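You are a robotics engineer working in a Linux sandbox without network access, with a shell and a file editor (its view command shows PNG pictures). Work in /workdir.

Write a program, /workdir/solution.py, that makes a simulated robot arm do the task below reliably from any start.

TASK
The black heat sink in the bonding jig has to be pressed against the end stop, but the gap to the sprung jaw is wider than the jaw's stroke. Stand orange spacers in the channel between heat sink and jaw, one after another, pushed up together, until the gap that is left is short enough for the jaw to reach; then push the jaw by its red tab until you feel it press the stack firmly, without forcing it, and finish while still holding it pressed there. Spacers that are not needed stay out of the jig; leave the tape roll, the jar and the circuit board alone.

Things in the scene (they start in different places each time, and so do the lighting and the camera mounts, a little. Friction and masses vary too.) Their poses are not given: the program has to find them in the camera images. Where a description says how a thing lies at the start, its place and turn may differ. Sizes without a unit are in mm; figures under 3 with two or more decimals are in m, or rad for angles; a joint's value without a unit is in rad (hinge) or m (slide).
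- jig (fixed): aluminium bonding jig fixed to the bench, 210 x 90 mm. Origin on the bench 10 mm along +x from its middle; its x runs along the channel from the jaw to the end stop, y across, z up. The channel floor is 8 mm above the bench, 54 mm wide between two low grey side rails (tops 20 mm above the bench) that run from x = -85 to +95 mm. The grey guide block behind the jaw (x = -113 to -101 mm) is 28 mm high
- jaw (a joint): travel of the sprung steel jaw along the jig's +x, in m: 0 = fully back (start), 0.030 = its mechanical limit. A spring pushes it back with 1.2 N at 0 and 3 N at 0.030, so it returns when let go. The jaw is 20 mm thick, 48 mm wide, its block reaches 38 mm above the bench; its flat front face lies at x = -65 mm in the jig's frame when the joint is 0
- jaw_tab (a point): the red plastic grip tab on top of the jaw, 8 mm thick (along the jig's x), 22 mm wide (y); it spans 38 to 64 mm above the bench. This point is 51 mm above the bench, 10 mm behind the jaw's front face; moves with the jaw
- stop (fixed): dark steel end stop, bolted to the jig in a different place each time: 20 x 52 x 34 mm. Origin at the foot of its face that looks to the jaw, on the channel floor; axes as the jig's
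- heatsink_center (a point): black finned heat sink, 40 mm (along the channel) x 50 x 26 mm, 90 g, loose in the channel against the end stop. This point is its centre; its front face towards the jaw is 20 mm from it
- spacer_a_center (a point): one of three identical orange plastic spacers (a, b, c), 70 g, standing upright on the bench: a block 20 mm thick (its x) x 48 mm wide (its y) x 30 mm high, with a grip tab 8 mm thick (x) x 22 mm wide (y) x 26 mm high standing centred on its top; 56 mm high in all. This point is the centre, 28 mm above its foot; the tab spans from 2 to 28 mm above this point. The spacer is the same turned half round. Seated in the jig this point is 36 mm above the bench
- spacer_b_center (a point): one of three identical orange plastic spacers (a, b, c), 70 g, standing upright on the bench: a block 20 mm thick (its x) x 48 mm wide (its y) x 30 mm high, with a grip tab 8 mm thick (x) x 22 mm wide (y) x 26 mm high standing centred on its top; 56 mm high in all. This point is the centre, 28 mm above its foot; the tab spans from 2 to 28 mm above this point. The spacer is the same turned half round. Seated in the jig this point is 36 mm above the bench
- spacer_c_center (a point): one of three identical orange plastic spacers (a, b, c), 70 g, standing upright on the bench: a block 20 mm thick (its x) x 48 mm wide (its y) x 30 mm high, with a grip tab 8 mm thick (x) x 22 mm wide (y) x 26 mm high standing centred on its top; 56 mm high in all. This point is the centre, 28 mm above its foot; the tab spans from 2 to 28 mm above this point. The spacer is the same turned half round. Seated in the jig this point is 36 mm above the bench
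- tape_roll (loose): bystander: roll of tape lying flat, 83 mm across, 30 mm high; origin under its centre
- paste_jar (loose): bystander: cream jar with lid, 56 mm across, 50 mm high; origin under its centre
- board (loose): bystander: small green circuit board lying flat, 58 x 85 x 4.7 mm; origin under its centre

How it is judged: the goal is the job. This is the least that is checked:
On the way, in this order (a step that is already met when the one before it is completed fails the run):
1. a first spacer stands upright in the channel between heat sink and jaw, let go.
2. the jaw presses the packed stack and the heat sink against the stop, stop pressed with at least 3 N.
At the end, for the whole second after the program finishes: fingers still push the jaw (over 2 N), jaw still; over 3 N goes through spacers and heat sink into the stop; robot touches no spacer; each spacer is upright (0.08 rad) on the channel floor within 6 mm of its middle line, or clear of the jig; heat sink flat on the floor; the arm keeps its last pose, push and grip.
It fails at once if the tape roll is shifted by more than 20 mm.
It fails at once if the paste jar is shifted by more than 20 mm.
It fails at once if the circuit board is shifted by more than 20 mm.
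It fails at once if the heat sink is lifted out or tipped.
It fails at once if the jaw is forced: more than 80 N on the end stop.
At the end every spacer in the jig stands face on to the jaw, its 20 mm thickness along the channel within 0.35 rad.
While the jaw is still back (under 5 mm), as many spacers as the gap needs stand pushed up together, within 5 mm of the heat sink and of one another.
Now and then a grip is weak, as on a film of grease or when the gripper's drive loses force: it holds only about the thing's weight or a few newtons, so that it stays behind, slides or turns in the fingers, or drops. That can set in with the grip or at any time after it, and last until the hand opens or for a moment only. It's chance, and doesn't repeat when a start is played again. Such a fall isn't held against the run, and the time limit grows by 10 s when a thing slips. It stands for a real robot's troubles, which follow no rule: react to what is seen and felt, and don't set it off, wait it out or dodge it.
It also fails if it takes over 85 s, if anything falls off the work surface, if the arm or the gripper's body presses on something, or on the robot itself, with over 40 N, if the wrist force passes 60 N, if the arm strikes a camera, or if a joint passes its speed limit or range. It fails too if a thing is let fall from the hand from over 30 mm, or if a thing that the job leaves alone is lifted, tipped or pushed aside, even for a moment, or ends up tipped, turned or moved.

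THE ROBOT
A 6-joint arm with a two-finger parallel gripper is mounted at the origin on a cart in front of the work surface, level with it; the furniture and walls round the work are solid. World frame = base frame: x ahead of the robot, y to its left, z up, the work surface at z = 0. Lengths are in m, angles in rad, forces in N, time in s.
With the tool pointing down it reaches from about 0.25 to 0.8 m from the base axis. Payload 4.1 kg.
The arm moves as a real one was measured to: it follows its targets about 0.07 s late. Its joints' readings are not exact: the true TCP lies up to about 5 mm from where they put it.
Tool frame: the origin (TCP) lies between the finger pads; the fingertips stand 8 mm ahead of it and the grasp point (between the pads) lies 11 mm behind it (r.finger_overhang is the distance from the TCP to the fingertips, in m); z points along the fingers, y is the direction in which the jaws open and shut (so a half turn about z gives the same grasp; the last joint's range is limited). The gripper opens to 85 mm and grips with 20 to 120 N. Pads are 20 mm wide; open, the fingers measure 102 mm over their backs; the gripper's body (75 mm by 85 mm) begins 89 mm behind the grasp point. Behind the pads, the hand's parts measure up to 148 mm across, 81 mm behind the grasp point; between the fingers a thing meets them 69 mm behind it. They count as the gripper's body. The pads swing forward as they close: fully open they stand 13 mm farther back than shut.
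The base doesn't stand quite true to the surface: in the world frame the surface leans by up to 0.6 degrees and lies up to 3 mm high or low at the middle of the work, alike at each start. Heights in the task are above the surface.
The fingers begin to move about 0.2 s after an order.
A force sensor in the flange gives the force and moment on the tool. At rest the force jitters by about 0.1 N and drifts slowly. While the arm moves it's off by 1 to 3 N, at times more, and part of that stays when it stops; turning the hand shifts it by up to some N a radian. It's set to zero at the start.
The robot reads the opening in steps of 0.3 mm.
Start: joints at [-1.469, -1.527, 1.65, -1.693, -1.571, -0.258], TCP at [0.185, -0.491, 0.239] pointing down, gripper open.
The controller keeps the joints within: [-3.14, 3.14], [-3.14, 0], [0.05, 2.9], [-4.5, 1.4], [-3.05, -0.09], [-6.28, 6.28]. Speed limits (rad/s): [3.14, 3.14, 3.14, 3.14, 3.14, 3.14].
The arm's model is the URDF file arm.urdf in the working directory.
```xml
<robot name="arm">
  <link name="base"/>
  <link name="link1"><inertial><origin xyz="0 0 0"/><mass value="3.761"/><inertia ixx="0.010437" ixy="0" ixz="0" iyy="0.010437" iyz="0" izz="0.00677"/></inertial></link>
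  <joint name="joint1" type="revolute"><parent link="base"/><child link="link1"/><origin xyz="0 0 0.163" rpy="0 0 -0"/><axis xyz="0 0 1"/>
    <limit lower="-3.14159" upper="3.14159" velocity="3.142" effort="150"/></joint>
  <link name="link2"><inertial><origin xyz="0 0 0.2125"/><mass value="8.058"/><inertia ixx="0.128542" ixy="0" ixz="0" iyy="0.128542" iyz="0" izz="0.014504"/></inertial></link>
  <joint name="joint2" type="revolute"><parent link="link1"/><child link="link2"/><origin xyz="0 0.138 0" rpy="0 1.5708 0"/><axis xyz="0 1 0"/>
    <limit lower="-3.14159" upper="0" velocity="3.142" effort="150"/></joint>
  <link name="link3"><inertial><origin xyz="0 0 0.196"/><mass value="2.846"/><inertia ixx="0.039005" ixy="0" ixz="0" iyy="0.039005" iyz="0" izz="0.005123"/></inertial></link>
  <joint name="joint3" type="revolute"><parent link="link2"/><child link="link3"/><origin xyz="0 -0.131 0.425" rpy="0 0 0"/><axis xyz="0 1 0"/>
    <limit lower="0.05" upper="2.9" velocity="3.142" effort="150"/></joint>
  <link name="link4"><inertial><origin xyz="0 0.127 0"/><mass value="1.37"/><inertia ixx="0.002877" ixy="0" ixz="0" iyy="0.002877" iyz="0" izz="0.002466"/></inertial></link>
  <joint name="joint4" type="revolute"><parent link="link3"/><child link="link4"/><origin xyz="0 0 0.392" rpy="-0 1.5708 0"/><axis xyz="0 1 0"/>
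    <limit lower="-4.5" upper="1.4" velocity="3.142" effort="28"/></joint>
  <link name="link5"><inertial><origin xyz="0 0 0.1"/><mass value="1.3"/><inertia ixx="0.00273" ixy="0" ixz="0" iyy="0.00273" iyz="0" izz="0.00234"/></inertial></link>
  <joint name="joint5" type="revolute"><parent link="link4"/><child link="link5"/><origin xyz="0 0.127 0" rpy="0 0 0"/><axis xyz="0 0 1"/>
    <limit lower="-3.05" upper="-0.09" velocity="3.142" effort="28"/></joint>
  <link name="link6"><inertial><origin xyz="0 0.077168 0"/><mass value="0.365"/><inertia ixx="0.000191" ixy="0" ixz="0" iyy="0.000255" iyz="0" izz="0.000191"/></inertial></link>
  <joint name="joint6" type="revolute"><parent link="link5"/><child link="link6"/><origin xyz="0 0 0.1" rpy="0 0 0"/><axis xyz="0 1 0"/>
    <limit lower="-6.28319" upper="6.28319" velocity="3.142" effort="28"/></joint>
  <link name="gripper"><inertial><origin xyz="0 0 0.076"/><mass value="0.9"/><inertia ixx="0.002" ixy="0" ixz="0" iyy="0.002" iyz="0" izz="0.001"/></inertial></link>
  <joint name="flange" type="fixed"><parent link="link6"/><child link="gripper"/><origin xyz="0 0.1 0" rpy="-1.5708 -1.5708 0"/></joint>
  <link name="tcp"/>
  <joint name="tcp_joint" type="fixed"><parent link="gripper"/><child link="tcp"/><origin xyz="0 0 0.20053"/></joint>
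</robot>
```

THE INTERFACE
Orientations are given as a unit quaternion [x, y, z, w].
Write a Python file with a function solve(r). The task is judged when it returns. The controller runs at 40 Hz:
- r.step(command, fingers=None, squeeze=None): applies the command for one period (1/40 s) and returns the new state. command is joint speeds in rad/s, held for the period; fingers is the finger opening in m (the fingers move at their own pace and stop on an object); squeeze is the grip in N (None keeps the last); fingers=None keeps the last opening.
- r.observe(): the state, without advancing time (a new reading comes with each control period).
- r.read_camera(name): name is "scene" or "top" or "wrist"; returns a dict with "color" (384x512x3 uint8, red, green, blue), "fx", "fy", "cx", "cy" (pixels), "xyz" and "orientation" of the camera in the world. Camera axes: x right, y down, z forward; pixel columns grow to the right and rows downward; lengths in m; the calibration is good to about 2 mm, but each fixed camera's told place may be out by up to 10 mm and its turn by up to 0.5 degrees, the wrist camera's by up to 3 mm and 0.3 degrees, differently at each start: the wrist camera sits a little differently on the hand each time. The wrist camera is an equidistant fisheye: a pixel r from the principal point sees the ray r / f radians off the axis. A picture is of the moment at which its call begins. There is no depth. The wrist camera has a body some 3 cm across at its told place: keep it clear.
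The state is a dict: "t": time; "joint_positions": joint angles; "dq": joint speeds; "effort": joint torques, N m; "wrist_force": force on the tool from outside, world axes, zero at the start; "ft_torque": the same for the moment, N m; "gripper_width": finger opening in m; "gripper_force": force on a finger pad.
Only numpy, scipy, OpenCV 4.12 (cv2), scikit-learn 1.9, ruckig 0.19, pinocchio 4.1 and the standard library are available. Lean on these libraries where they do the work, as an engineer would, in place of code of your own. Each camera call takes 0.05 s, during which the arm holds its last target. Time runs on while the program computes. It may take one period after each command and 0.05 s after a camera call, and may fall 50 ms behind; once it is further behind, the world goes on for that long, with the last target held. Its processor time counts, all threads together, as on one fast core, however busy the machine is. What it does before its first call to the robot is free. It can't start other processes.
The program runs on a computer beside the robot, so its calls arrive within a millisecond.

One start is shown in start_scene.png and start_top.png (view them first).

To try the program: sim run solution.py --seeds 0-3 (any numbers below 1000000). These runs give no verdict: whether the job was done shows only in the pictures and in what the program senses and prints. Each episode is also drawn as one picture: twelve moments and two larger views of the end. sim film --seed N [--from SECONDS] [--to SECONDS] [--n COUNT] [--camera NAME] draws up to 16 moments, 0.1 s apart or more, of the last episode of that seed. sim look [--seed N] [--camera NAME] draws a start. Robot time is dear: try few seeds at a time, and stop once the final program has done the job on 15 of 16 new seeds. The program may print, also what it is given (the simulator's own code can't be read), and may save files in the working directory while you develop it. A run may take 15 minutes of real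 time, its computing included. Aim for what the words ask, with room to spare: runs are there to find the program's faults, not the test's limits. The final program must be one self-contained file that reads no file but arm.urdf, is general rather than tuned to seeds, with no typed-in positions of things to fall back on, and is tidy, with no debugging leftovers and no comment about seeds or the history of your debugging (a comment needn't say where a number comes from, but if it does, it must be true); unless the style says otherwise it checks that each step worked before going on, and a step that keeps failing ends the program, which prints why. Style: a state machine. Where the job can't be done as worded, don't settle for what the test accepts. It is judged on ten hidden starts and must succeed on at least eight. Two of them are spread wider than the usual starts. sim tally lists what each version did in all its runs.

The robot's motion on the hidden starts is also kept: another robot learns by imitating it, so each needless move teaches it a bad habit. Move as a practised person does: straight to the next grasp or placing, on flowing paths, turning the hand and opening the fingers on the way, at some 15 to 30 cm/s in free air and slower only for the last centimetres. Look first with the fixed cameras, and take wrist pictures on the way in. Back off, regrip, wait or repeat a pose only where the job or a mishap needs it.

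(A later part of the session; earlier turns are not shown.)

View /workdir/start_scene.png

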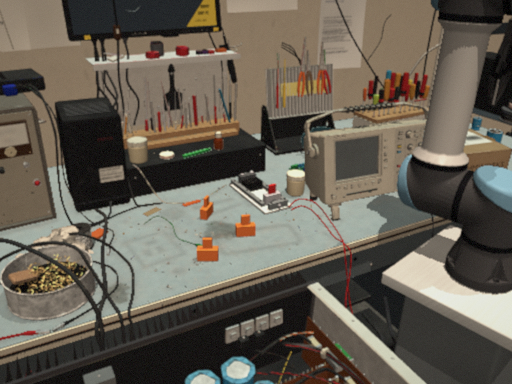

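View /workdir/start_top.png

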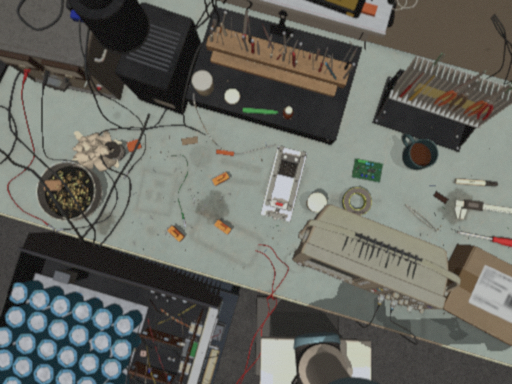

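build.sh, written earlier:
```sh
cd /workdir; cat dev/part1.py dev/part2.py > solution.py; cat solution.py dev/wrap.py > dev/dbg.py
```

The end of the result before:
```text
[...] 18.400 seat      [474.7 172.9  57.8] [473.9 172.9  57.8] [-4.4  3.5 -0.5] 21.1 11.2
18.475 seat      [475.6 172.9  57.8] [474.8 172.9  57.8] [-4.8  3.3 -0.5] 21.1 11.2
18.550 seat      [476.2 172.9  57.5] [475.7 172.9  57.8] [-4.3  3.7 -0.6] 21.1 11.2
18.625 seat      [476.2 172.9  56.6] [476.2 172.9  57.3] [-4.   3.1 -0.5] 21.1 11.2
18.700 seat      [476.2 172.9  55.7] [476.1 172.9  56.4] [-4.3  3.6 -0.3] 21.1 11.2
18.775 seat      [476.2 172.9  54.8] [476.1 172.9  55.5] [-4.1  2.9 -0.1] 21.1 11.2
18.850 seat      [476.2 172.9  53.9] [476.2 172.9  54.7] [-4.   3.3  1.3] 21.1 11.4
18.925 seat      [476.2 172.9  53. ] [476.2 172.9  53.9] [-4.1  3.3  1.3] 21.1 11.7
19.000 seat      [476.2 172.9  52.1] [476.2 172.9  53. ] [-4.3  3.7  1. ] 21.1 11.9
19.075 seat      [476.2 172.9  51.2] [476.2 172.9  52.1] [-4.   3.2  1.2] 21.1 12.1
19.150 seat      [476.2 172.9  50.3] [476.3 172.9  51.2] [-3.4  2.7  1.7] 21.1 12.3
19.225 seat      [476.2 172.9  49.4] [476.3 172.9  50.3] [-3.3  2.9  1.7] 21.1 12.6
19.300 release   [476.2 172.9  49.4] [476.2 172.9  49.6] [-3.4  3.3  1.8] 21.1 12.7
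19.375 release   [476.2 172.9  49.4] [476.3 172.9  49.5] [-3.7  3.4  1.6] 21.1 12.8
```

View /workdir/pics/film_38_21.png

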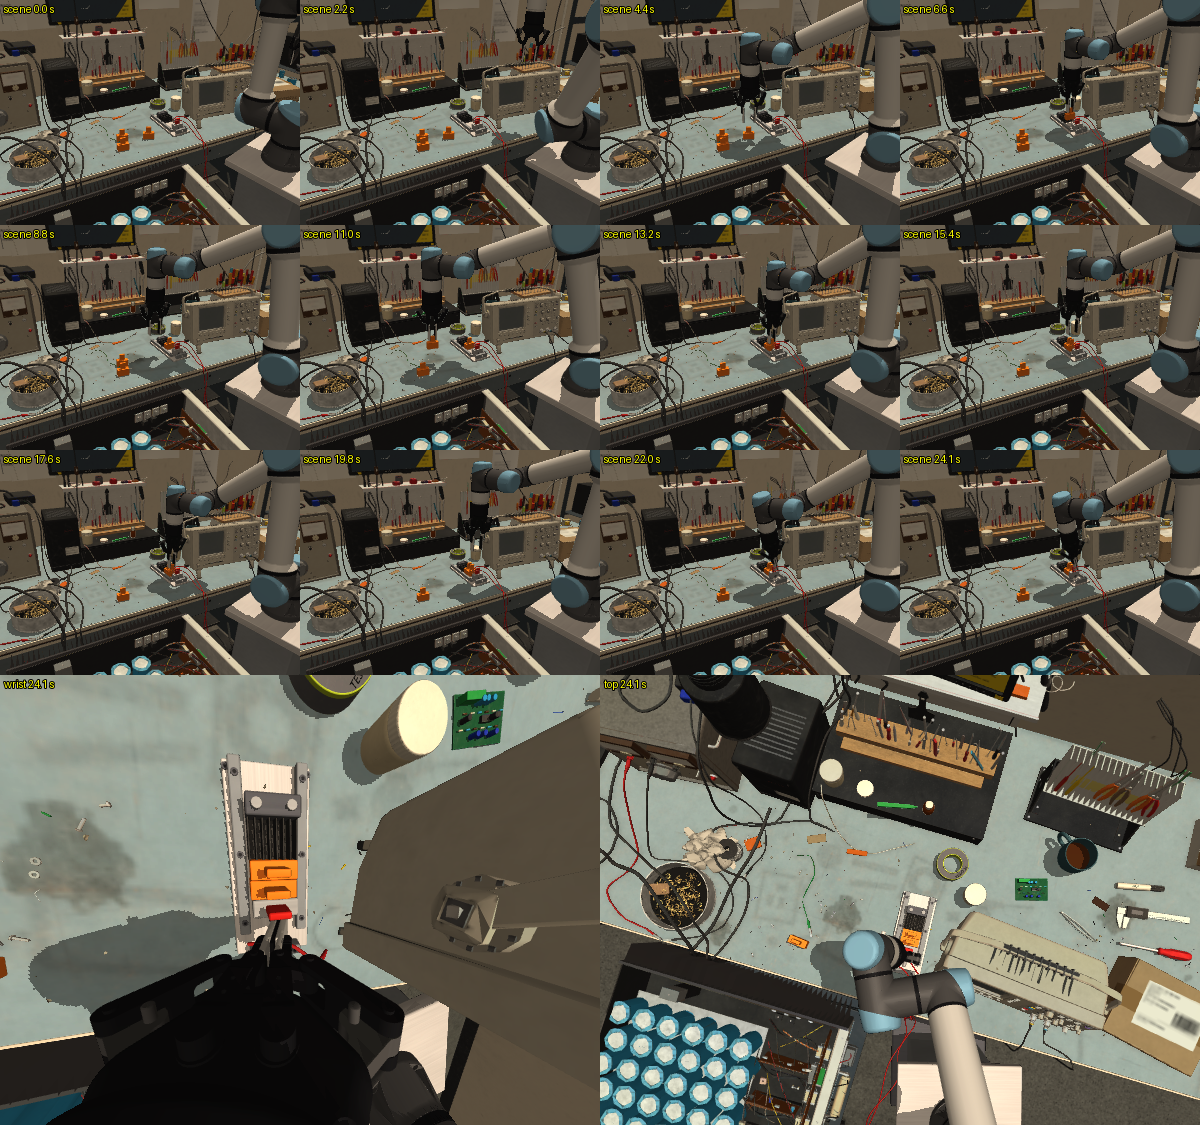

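```bash
cd /workdir; python - <<'E'
import pickle,numpy as np,sys,cv2
sys.path.insert(0,'dev');from probe import fk
pics,log,ev=pickle.load(open('/workdir/data/r_0.4805_0.1798.pkl','rb'))
for l in log:
    t=l[1]['t']
    if 7<t<8.1 and int(t*40)%5==0 or 12.2<t<13.7 and int(t*40)%2==0 or 20.8<t<20.9 or t>22.6: print(round(t,3),l[0],(fk(l[1]['joint_positions']).translation*1e3).round(1),l[1]['wrist_force'].round(1),l[1]['ft_torque'].round(2))
w=[p for p in pics if p['name']=='wrist']
cv2.imwrite('pics/a.png',np.vstack([np.hstack([cv2.resize(p['color'],None,fx=1.9,fy=1.9) for p in w[i:i+2]]) for i in (5,8)])[...,::-1])
E
```

View /workdir/pics/a.png

```text
7.125 seat [484.6 134.1  57.2] [-0.3  0.6 -0.4] [ 0.01  0.   -0.01]
7.25 seat [485.9 133.8  57.1] [-3.5  1.6  0.2] [ 0.17  0.92 -0.  ]
7.375 seat [485.8 133.9  56.6] [-2.4  0.6  0.3] [ 0.17  0.63 -0.01]
7.5 seat [485.6 133.9  55.3] [-1.2  0.5 -0.1] [ 0.07  0.26 -0.  ]
7.625 seat [485.6 133.9  53.8] [-1.5  0.8  0. ] [0.09 0.28 0.01]
7.75 release [485.6 133.9  53.2] [-2.1  1.1  2.2] [ 0.06  0.49 -0.01]
7.875 release [485.6 133.9  53.2] [-1.2  1.   1.2] [ 0.08  0.2  -0.02]
8.0 release [485.6 134.   53.2] [ 1.6  8.4 -0.2] [ 1.39 -0.47 -0.02]
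12.25 lower [462.2 138.7  88.9] [-0.6  0.8  0. ] [ 0.01 -0.01 -0.01]
12.3 lower [462.2 138.7  84.4] [-0.3  0.2 -0.5] [ 0.01 -0.02  0.01]
12.35 lower [462.2 138.7  79.9] [-0.7  0.7 -0.1] [ 0.   -0.02 -0.  ]
12.4 lower [462.2 138.7  75.3] [-0.3  0.5 -0.4] [-0.01 -0.02 -0.01]
12.45 lower [462.2 138.7  70.9] [-0.4  0.1 -0.1] [ 0.02  0.   -0.02]
12.5 lower [462.1 138.7  66.4] [-1.2 -0.  -0.1] [ 0.03 -0.01  0.01]
12.55 lower [462.1 138.7  62.1] [-0.3  2.2 -0.1] [ 0.21 -0.05  0.  ]
12.6 seat [462.2 138.9  59.1] [-0.1  5.   0. ] [ 0.76 -0.12  0.  ]
12.65 seat [462.5 138.9  57.7] [-1.1  5.5 -1. ] [ 0.94 -0.08 -0.04]
12.7 seat [463.  138.9  57.2] [-1.   6.1 -0.9] [ 0.91 -0.09 -0.04]
12.75 seat [463.7 138.8  57.2] [-0.8  5.3 -0.2] [ 0.82 -0.04 -0.05]
12.8 seat [464.3 138.6  57.2] [-0.8  5.1 -0.1] [ 0.72 -0.04 -0.06]
12.85 seat [464.9 138.5  57.3] [-0.7  4.5  0.3] [ 0.68 -0.04 -0.05]
12.9 seat [465.5 138.4  57.3] [-1.   4.1 -0.2] [ 0.66 -0.03 -0.05]
12.95 seat [466.1 138.3  57.3] [-1.3  4.6  0.3] [ 0.64 -0.03 -0.05]
13.0 seat [466.6 138.2  57.3] [-3.5  4.7  1.2] [ 0.75  0.85 -0.09]
13.05 seat [466.7 138.3  57.1] [-3.3  3.7  0.6] [ 0.61  0.91 -0.01]
13.1 seat [466.5 138.4  56.9] [-1.6  3.4  0.7] [ 0.51  0.37 -0.02]
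13.15 seat [466.3 138.5  56.5] [-0.6  3.8  0.8] [ 0.55  0.09 -0.02]
13.2 seat [466.3 138.5  55.9] [-0.3  3.9  0.7] [ 0.6  -0.   -0.01]
13.25 seat [466.3 138.5  55.3] [-0.9  4.4  0.8] [ 0.66 -0.02 -0.02]
13.3 seat [466.3 138.5  54.7] [-0.5  4.8  0.8] [ 0.69 -0.03 -0.02]
13.35 seat [466.3 138.5  54.1] [0.1 4.9 0.5] [ 0.73 -0.02 -0.04]
13.4 seat [466.4 138.6  53.7] [-4.5  5.1 14.4] [ 0.82  1.42 -0.06]
13.45 release [466.4 138.7  53.9] [-1.2  3.1  2.2] [ 0.23  0.3  -0.03]
13.5 release [466.4 138.7  53.9] [-0.5  2.5  0.9] [ 0.26  0.1  -0.03]
13.55 release [466.3 138.7  53.9] [-0.7  2.7  1.2] [ 0.27  0.09 -0.03]
13.6 release [466.3 138.7  53.9] [-0.7  2.8  1.3] [ 0.27  0.11 -0.04]
13.65 release [466.4 139.1  53.9] [ 2.2 15.1  2.6] [ 2.4  -0.47 -0.1 ]
20.825 press [400.5 151.5  55.6] [-0.7  0.7 -0.1] [ 0.51 -0.03 -0.01]
20.85 press [401.1 151.4  55.6] [-0.9  0.3 -0.1] [ 0.49 -0.06  0.01]
20.875 press [402.  151.3  55.6] [-1.1 -0.5 -0.2] [ 0.49 -0.07  0.02]
22.625 end [431.5 145.5  55.5] [-16.8   1.   12.5] [-0.31  4.58 -1.34]
22.65 end [431.5 145.5  55.5] [-16.8   0.8  12.6] [-0.33  4.58 -1.34]
22.675 end [431.5 145.5  55.5] [-16.9   0.9  12.3] [-0.32  4.57 -1.34]
22.7 end [431.5 145.5  55.5] [-16.7   1.1  12.5] [-0.31  4.58 -1.34]
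22.725 end [431.5 145.5  55.5] [-16.8   1.   12.3] [-0.32  4.58 -1.35]
```

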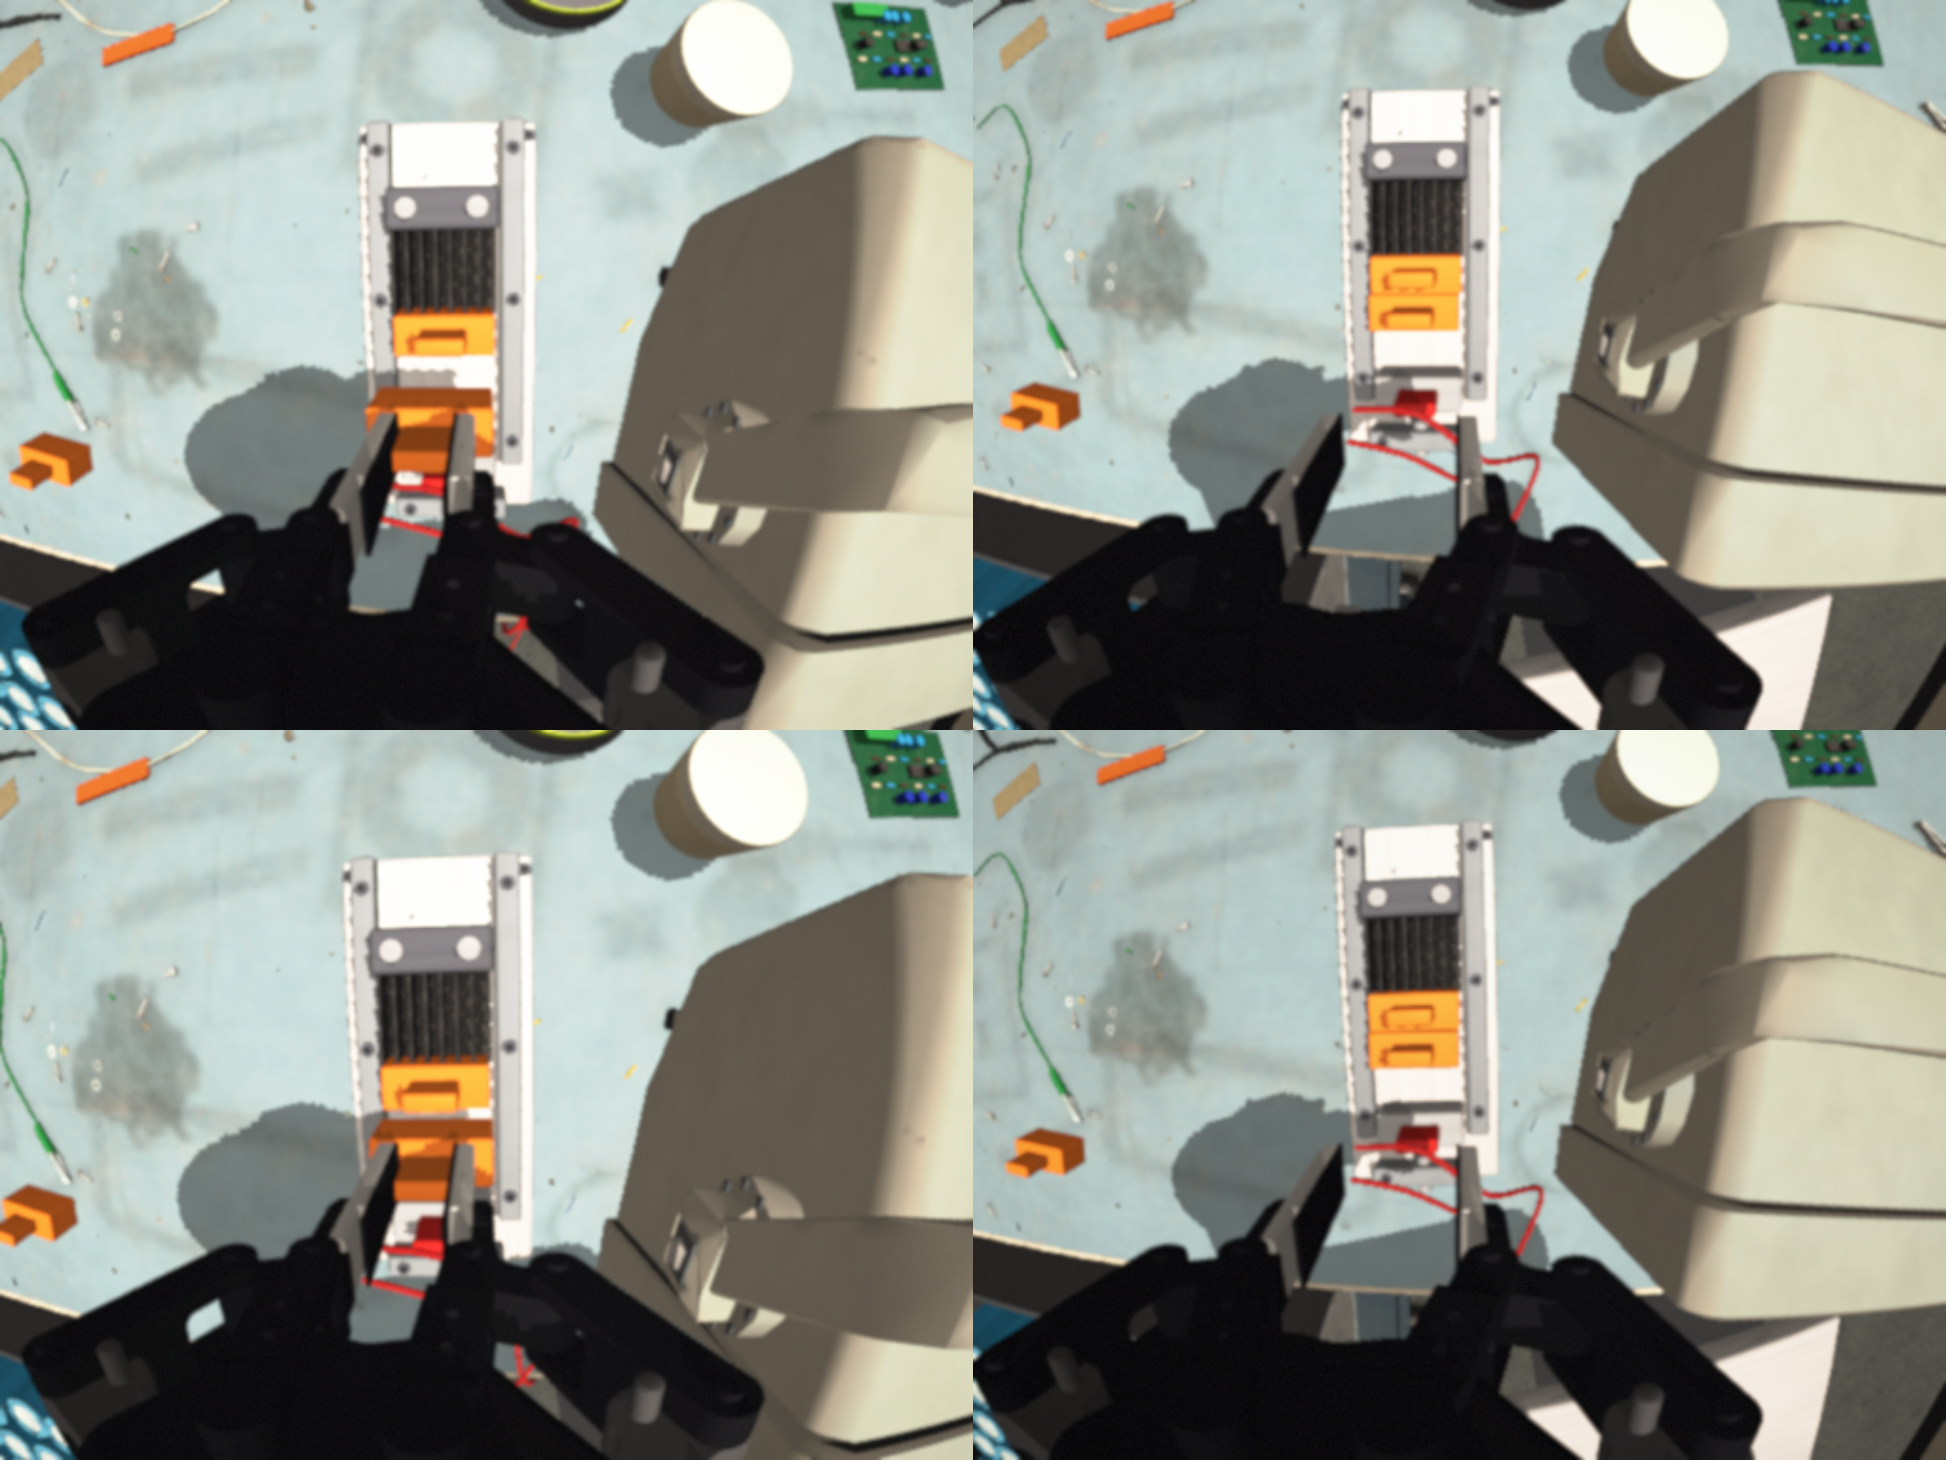

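```bash
cd /workdir; python - <<'E'
import sys;sys.path.insert(0,'dev');from ed import F
f=F('dev/part1.py')
f.rep('''def spacer_solids''','''# Fixed furniture that the hand must keep out of: the oscilloscope, with its handle.
OSCILLOSCOPE = (frame((0.418, 0.066, 0), -0.36), box((-45, 140), (-400, 22), (0, 250)))


def spacer_solids''')
f.between("# How far a spacer may be","def fit_spacer",'''# How far a spacer may be from where it is expected: along and about x, y and z.
RESTING = np.array([10 * MM, 10 * MM, 1 * MM, 0.003, 0.003, 0.3])       # world axes
HELD = np.array([2 * MM, 4 * MM, 1.5 * MM, 0.005, 0.05, 0.1])           # tool axes
SEATED = np.array([5 * MM, 3 * MM, 0.3 * MM, 0.003, 0.003, 0.1])        # its own axes
ASKEW = np.array([3 * MM, 3 * MM, 3 * MM, 0.03, 0.03, 0.03])
ANYHOW = np.array([20 * MM, 20 * MM, 20 * MM, 0.5, 0.5, 0.5])
GOOD_FIT = 0.7

Fit = namedtuple("Fit", "pose share points")


def in_own_axes(freedom, pose):
    return (freedom.reshape(2, 3) @ pose.rotation ** 2).ravel()


def freedom_of(pose):
    """A spacer that rests on a face can only slide and turn on it."""
    return in_own_axes(RESTING, pose) if np.abs(pose.rotation[2]).max() > 0.9999 else ASKEW


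''')
f=F('dev/part2.py')
f.rep('''    return np.r_[tool.translation, pin.rpy.matrixToRpy((tool * HAND_DOWN).rotation)[::-1]]
''','''    roll, pitch, yaw = pin.rpy.matrixToRpy((tool * HAND_DOWN).rotation)
    return np.r_[tool.translation, (yaw - LEAST_YAW) % (2 * np.pi) + LEAST_YAW, pitch, roll]
''')
f.rep("BUMP_FORCE =","LEAST_YAW = -2.3        # the hand's yaw runs through one turn from here\nBUMP_FORCE =")
f.rep('''            joints = joints + change / max(1.0, np.abs(change).max() / 0.4)
''','''            joints = joints + change / max(1.0, np.abs(change).max() / 0.4)
            if np.abs(change).max() < 1e-4:
                break
''')
f.rep("self.inverse(tool, 16)","self.inverse(tool, 30)")
f.rep('''# grip: the spacer's pose in the tool's frame; slant: the angle between the fingers and the tab.
Grasp = namedtuple("Grasp", "grip width slant square")''','''TAB_WIDTH, TAB_THICKNESS = 22 * MM, 8 * MM

# grip: the spacer's pose in the tool's frame; slant: the angle between the fingers and the tab.
Grasp = namedtuple("Grasp", "grip width slant")''')
f.rep("(8 if across else 22) * MM, slant, slant == 0 and not across)","TAB_THICKNESS if across else TAB_WIDTH, slant)")
f.rep("((-38, 0, 38), (0, 22, 43), (-100,))","((-38, 0, 38), (0, 22, 43), (-100, -150))")
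f.rep("PRESS_LEAN = 0.28               # the hand leans to the open side, away from the instruments\n","")
f.rep("self.mishaps = 0\n","self.crowded, self.mishaps = False, 0\n")
f.rep("return self.jig.solids() + spacer_solids(self.others)","return self.jig.solids() + spacer_solids(self.others) + [OSCILLOSCOPE]")
f.rep("        return min(tools, key=lambda tool: abs(yaw_of(tool)))","        return max(tools, key=lambda tool: tool.rotation[:2, 0].sum())     # camera ahead or to the left")
f.rep("abs(yaw_of(tool)) > 2.6:","np.cos(yaw_of(tool) - LEAST_YAW) > 0.95:")
f.between("    def plan_grasp","    def depart",'''    def plan_grasp(self, pose):
        """The best grasp that the hand has room for, or None."""
        solids = self.obstacles + [(pose, SPACER_BOXES[0])]
        for grasp in grasps(pose, yaw_of(self.jig.pose)):
            if self.crowded and grasp.slant == 0 and grasp.width == TAB_WIDTH:
                continue
            if self.hand_fits(pose * grasp.grip.inverse(), grasp.width + 14 * MM, solids):
                return grasp
        return None

''')
f.rep('''        self.homes = list(self.spacers)
''','''        self.homes = list(self.spacers)

        # The hand is wide along its fingers' travel. Beside the oscilloscope it must be turned
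        # a quarter, and so holds the tabs by their thickness. The margin allows for the rough map.
        hand = to_world(self.jig.pose * frame((JAW_FACE + 20 * MM, 0, 0.05)) * HAND_DOWN,
                        hand_points(OPENING))
        self.crowded = not is_clear(hand, [OSCILLOSCOPE], 22 * MM)
''')
f.rep('''        arm.opening = OPENING
        arm.shift((CROSS''','''        arm.opening = self.grasp.width + 18 * MM
        arm.shift((CROSS''')
f.rep("or not self.grasp.square:","or self.grasp.slant > 0:")
f.rep('''        arm.opening = OPENING
        self.fly(self.above_grasp())''','''        arm.opening = self.grasp.width + (14 if self.on_jig(pose) else 18) * MM
        self.fly(self.above_grasp())''')
f.rep("wanted and self.grasp.square else","wanted and self.grasp.slant == 0 else")
f.rep("fit = self.refit([view], held, HELD)","fit = self.refit([view], held, in_own_axes(HELD, self.grasp.grip))")
f.rep("fit = self.refit([view], fit.pose, HELD * [2, 1, 6, 1, 6, 1])","fit = self.refit([view], fit.pose, in_own_axes(HELD * [2, 1, 6, 1, 6, 1], self.grasp.grip))")
f.rep('''        arm.opening, arm.least_opening = self.grasp.width + 16 * MM, 0.0
''','''        room = 16 * MM if self.grasp.width == TAB_WIDTH else 5 * MM     # between two tabs
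        arm.opening, arm.least_opening = self.grasp.width + room, 0.0
''')
f.rep('''        self.depart(self.above_grasp() if self.choose() == self.reach else self.above_jaw())
''','''        above = self.above_grasp() if self.choose() == self.reach else self.above_jaw()
        if self.crowded:
            arm.move(above, FREE_SPEED, HEIGHT)     # setting off would hide it behind the fingers
        else:
            self.depart(above)
''')
f.rep('''        arm.opening = OPENING
        arm.wait_for(lambda: not arm.gripping, 0.6)
''','''        if arm.gripping:
            arm.opening = arm.width + 7 * MM
            arm.wait_for(lambda: not arm.gripping, 0.6)
''')
f.rep('''        self.fly(lookout, 0.0)
''','''        self.depart(lookout)
        arm.opening = OPENING
        self.fly(lookout, 0.0)
''')
f.between("    def jaw_tool","    def above_jaw",'''    def jaw_tool(self, x, height):
        """The tool pose with the shut fingers' side at this x of the jig, their tips this high.

        The hand leans away from the oscilloscope if it would not pass upright.
        """
        def tool(x, height, lean):
            return backed_off(self.jig.pose * frame((x - PAD_WIDTH / 2, 0, height), roll=-lean) * HAND_DOWN,
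                              self.robot.finger_overhang)

        for lean in (0.0, 0.15, 0.3, 0.45):
            hand = to_world(tool(JAW_TAB_BACK - JAW_CLEARANCE, PRESS_HEIGHT, lean), hand_points(0.0))
            if is_clear(hand, [OSCILLOSCOPE], 10 * MM):
                break
        return tool(x, height, lean)

''')
f.rep("OPENING = 40 * MM\n","OPENING = 40 * MM\nPAD_WIDTH = 20 * MM\n")
f=F('dev/wrap.py');f.rep("_VERB=False","_VERB=True")
E
sh dev/build.sh; mv data/r_* data/old; sim run dev/dbg.py --seeds 21;  sim run dev/dbg.py --seeds 6; python dev/stats.py data/r_*; python dev/show.py data/r_0.4641*
```

View /workdir/pics/a.png

```text
seed 21: ran (18.8 s)
  peaks (forces smoothed over 0.04 s; joint_speed as a share of its limit): {'wrist_N': 19.68, 'joint_speed': 0.59}
  printed:
    Pressing 2 spacers in a gap of 64.6 mm with 16 N. -1.1
    data/r_0.4805_0.1798.pkl
    2.88 enter jig [496.3, 131.9, 2.7, -19.3] gap 64.10
    4.12 reach spacer [458.7, 289.1, 2.4, -66.3, -0.0, 0.0] d=[-2.4, -0.8, -0.3, -3.4, -0.0, 0.0] share 0.98 n 63
    6.08 carry spacer [482.1, 138.5, 75.6, -25.4, 0.1, 0.6] d=[0.6, -0.5, -0.4, -4.6, 0.1, 0.6] share 1.00 n 33
    6.08 carry jig [495.8, 132.3, 0.6, -19.4] gap 64.19
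    7.97 release jig [495.6, 132.4, 0.1, -19.4] gap 64.64
    7.97 release spacer [484.5, 134.6, 8.2, -16.8, -0.1, 0.0] d=[0.2, -0.2, 0.0, 2.6, -0.1, 0.0] share 1.00 n 45
    9.25 reach spacer [514.8, 387.6, 1.2, -50.8, 0.0, 0.0] d=[-4.4, -1.1, -1.5, 1.5, 0.0, 0.0] share 1.00 n 65
    11.57 carry spacer [462.8, 142.1, 73.1, -23.8, 0.1, 0.7] d=[0.5, -0.4, -0.5, -3.8, 0.1, 0.7] share 1.00 n 33
    11.57 carry jig [495.5, 133.0, 1.6, -19.5] gap 64.72
    13.75 release jig [495.7, 132.6, -0.1, -19.7] gap 64.89
    13.75 release spacer [464.9, 139.2, 8.0, -19.8, -0.0, 0.0] d=[-0.2, 0.4, 0.0, -0.1, -0.0, 0.0] share 1.00 n 31
    13.75 reach_jaw start
    15.43 press start
seed 21 drawn, picture: /workdir/pics/film_39_21.png
1 run
seed 6: ran (24.35 s)
  peaks (forces smoothed over 0.04 s; joint_speed as a share of its limit): {'wrist_N': 18.24, 'joint_speed': 0.66}
  printed:
    Pressing 3 spacers in a gap of 70.0 mm with 15 N. -1.6
    data/r_0.4641_0.1724.pkl
    2.98 enter jig [544.0, 128.1, 2.9, -20.4] gap 69.53
    4.12 reach spacer [470.5, 300.1, 1.9, -126.3, 0.1, 0.0] d=[-0.3, -2.4, -0.9, -0.7, 0.1, 0.0] share 1.00 n 61
    6.17 carry spacer [534.4, 133.4, 75.7, -28.4, 0.3, 0.4] d=[0.7, -0.2, -0.4, -5.2, 0.3, 0.4] share 1.00 n 33
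    6.17 carry jig [545.4, 125.7, 1.8, -20.6] gap 70.03
    8.07 release jig [545.2, 125.9, 1.6, -20.6] gap 70.25
    8.07 release spacer [538.9, 126.5, 9.5, -16.7, 0.0, 0.0] d=[0.5, -0.7, -0.0, 3.9, 0.0, 0.0] share 1.00 n 44
    9.30 reach spacer [630.0, 303.3, -0.0, -154.0, 0.1, 0.0] d=[-0.7, -0.8, -2.9, 3.1, 0.1, 0.0] share 1.00 n 64
    11.53 carry spacer [518.9, 134.9, 74.8, -27.0, 0.1, 1.1] d=[0.9, 0.6, -0.2, -4.1, 0.2, 1.1] share 1.00 n 29
    11.53 carry jig [545.3, 126.0, 2.0, -20.6] gap 70.00
    13.62 release jig [545.2, 126.2, 2.0, -20.8] gap 69.98
    13.62 release spacer [519.6, 130.9, 10.0, -19.4, -0.0, 0.0] d=[0.2, -0.8, -0.0, 1.4, -0.0, 0.0] share 1.00 n 31
    15.10 reach spacer [531.2, 444.7, 0.2, 8.2, 0.0, 0.0] d=[0.6, 2.1, -2.7, -2.3, 0.0, 0.0] share 1.00 n 65
    17.65 carry spacer [498.0, 140.8, 74.9, -26.0, 0.1, 1.6] d=[0.8, 0.4, -0.5, -5.6, 0.2, 1.6] share 1.00 n 34
    17.65 carry jig [545.4, 126.4, 2.2, -20.6] gap 69.95
    19.68 release jig [545.3, 126.4, 2.2, -20.6] gap 69.60
    19.68 release spacer [499.6, 135.7, 10.2, -18.1, -0.0, 0.0] d=[0.0, -0.3, -0.0, 2.4, -0.0, 0.0] share 1.00 n 31
    19.68 reach_jaw start
    21.35 press start
seed 6 drawn, picture: /workdir/pics/film_40_6.png
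1 run
0.4641_0.1724 [dx 2.5 dz -2.3 lift 9.0 F 4,12 g33] [dx 4.0 dz -3.2 lift 9.4 F 4,11 g33] [dx 3.6 dz -2.6 lift 10.1 F 7,17 g33] travel 10.8 pred 10.0 endgrip 7.3
0.4805_0.1798 [dx 3.4 dz -1.3 lift 9.0 F 6,13 g33] [dx 4.0 dz -4.1 lift 9.8 F 5,15 g33] travel 24.9 pred 24.6 endgrip 7.6
```

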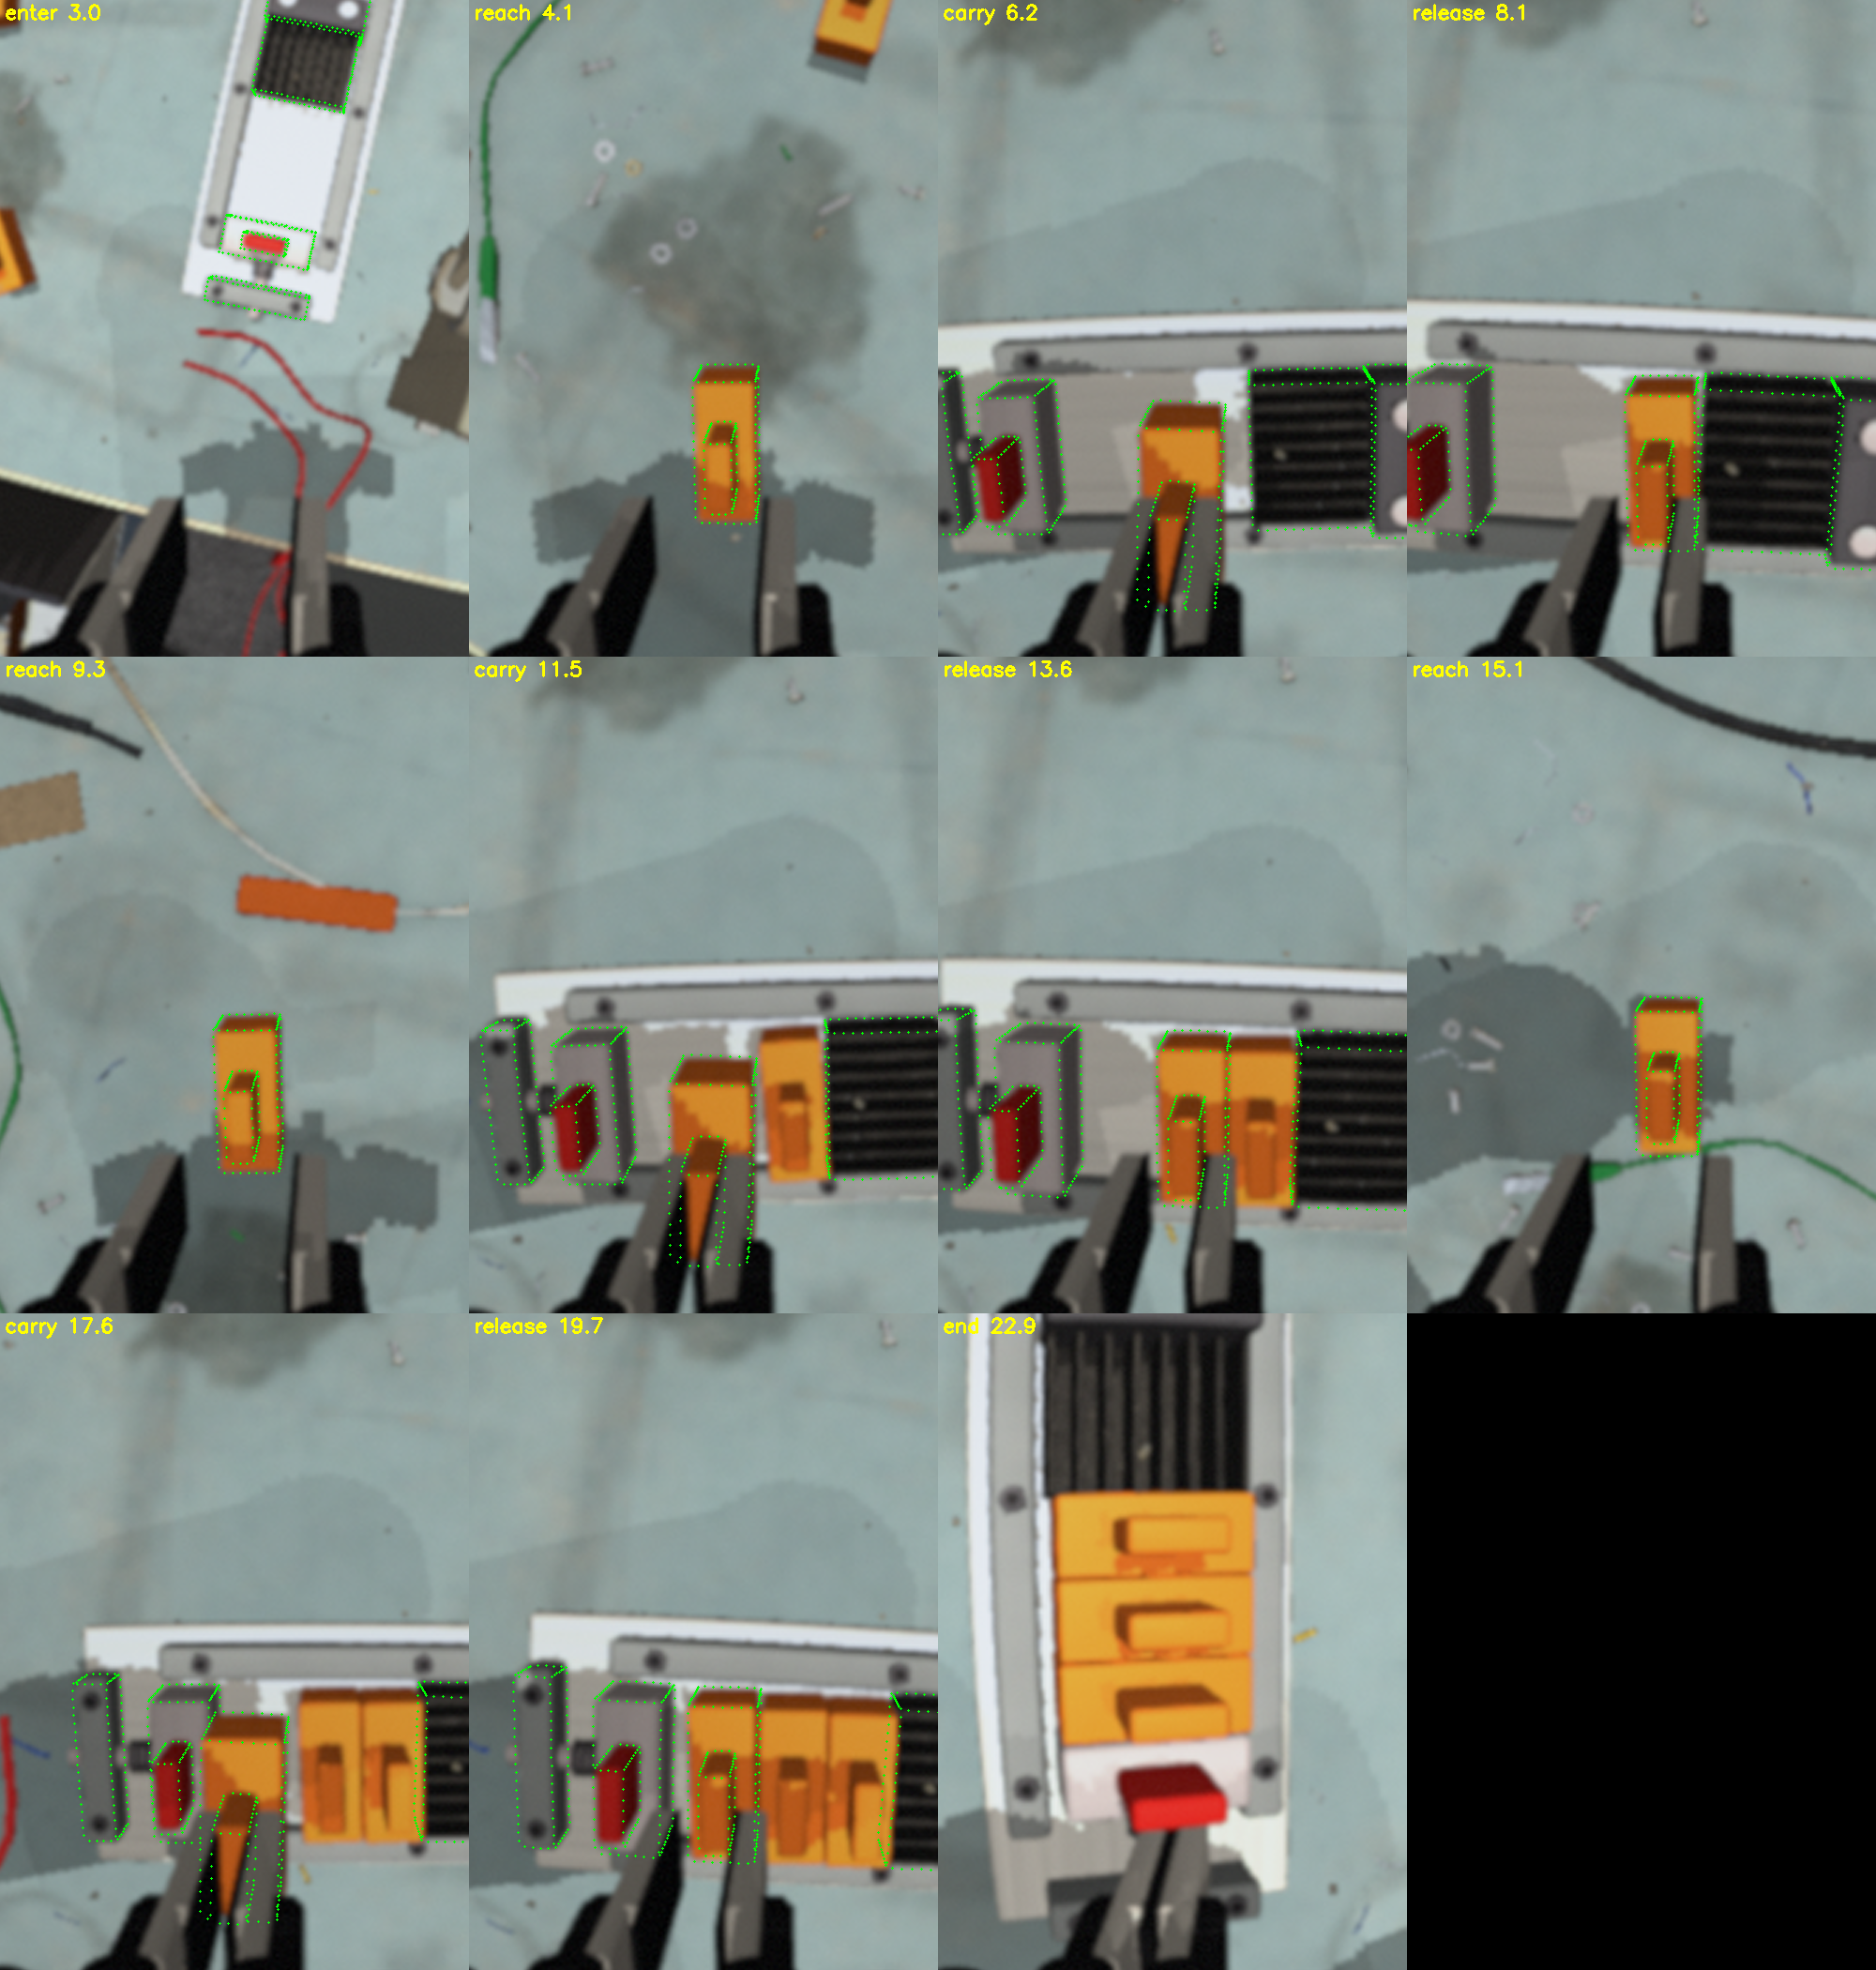

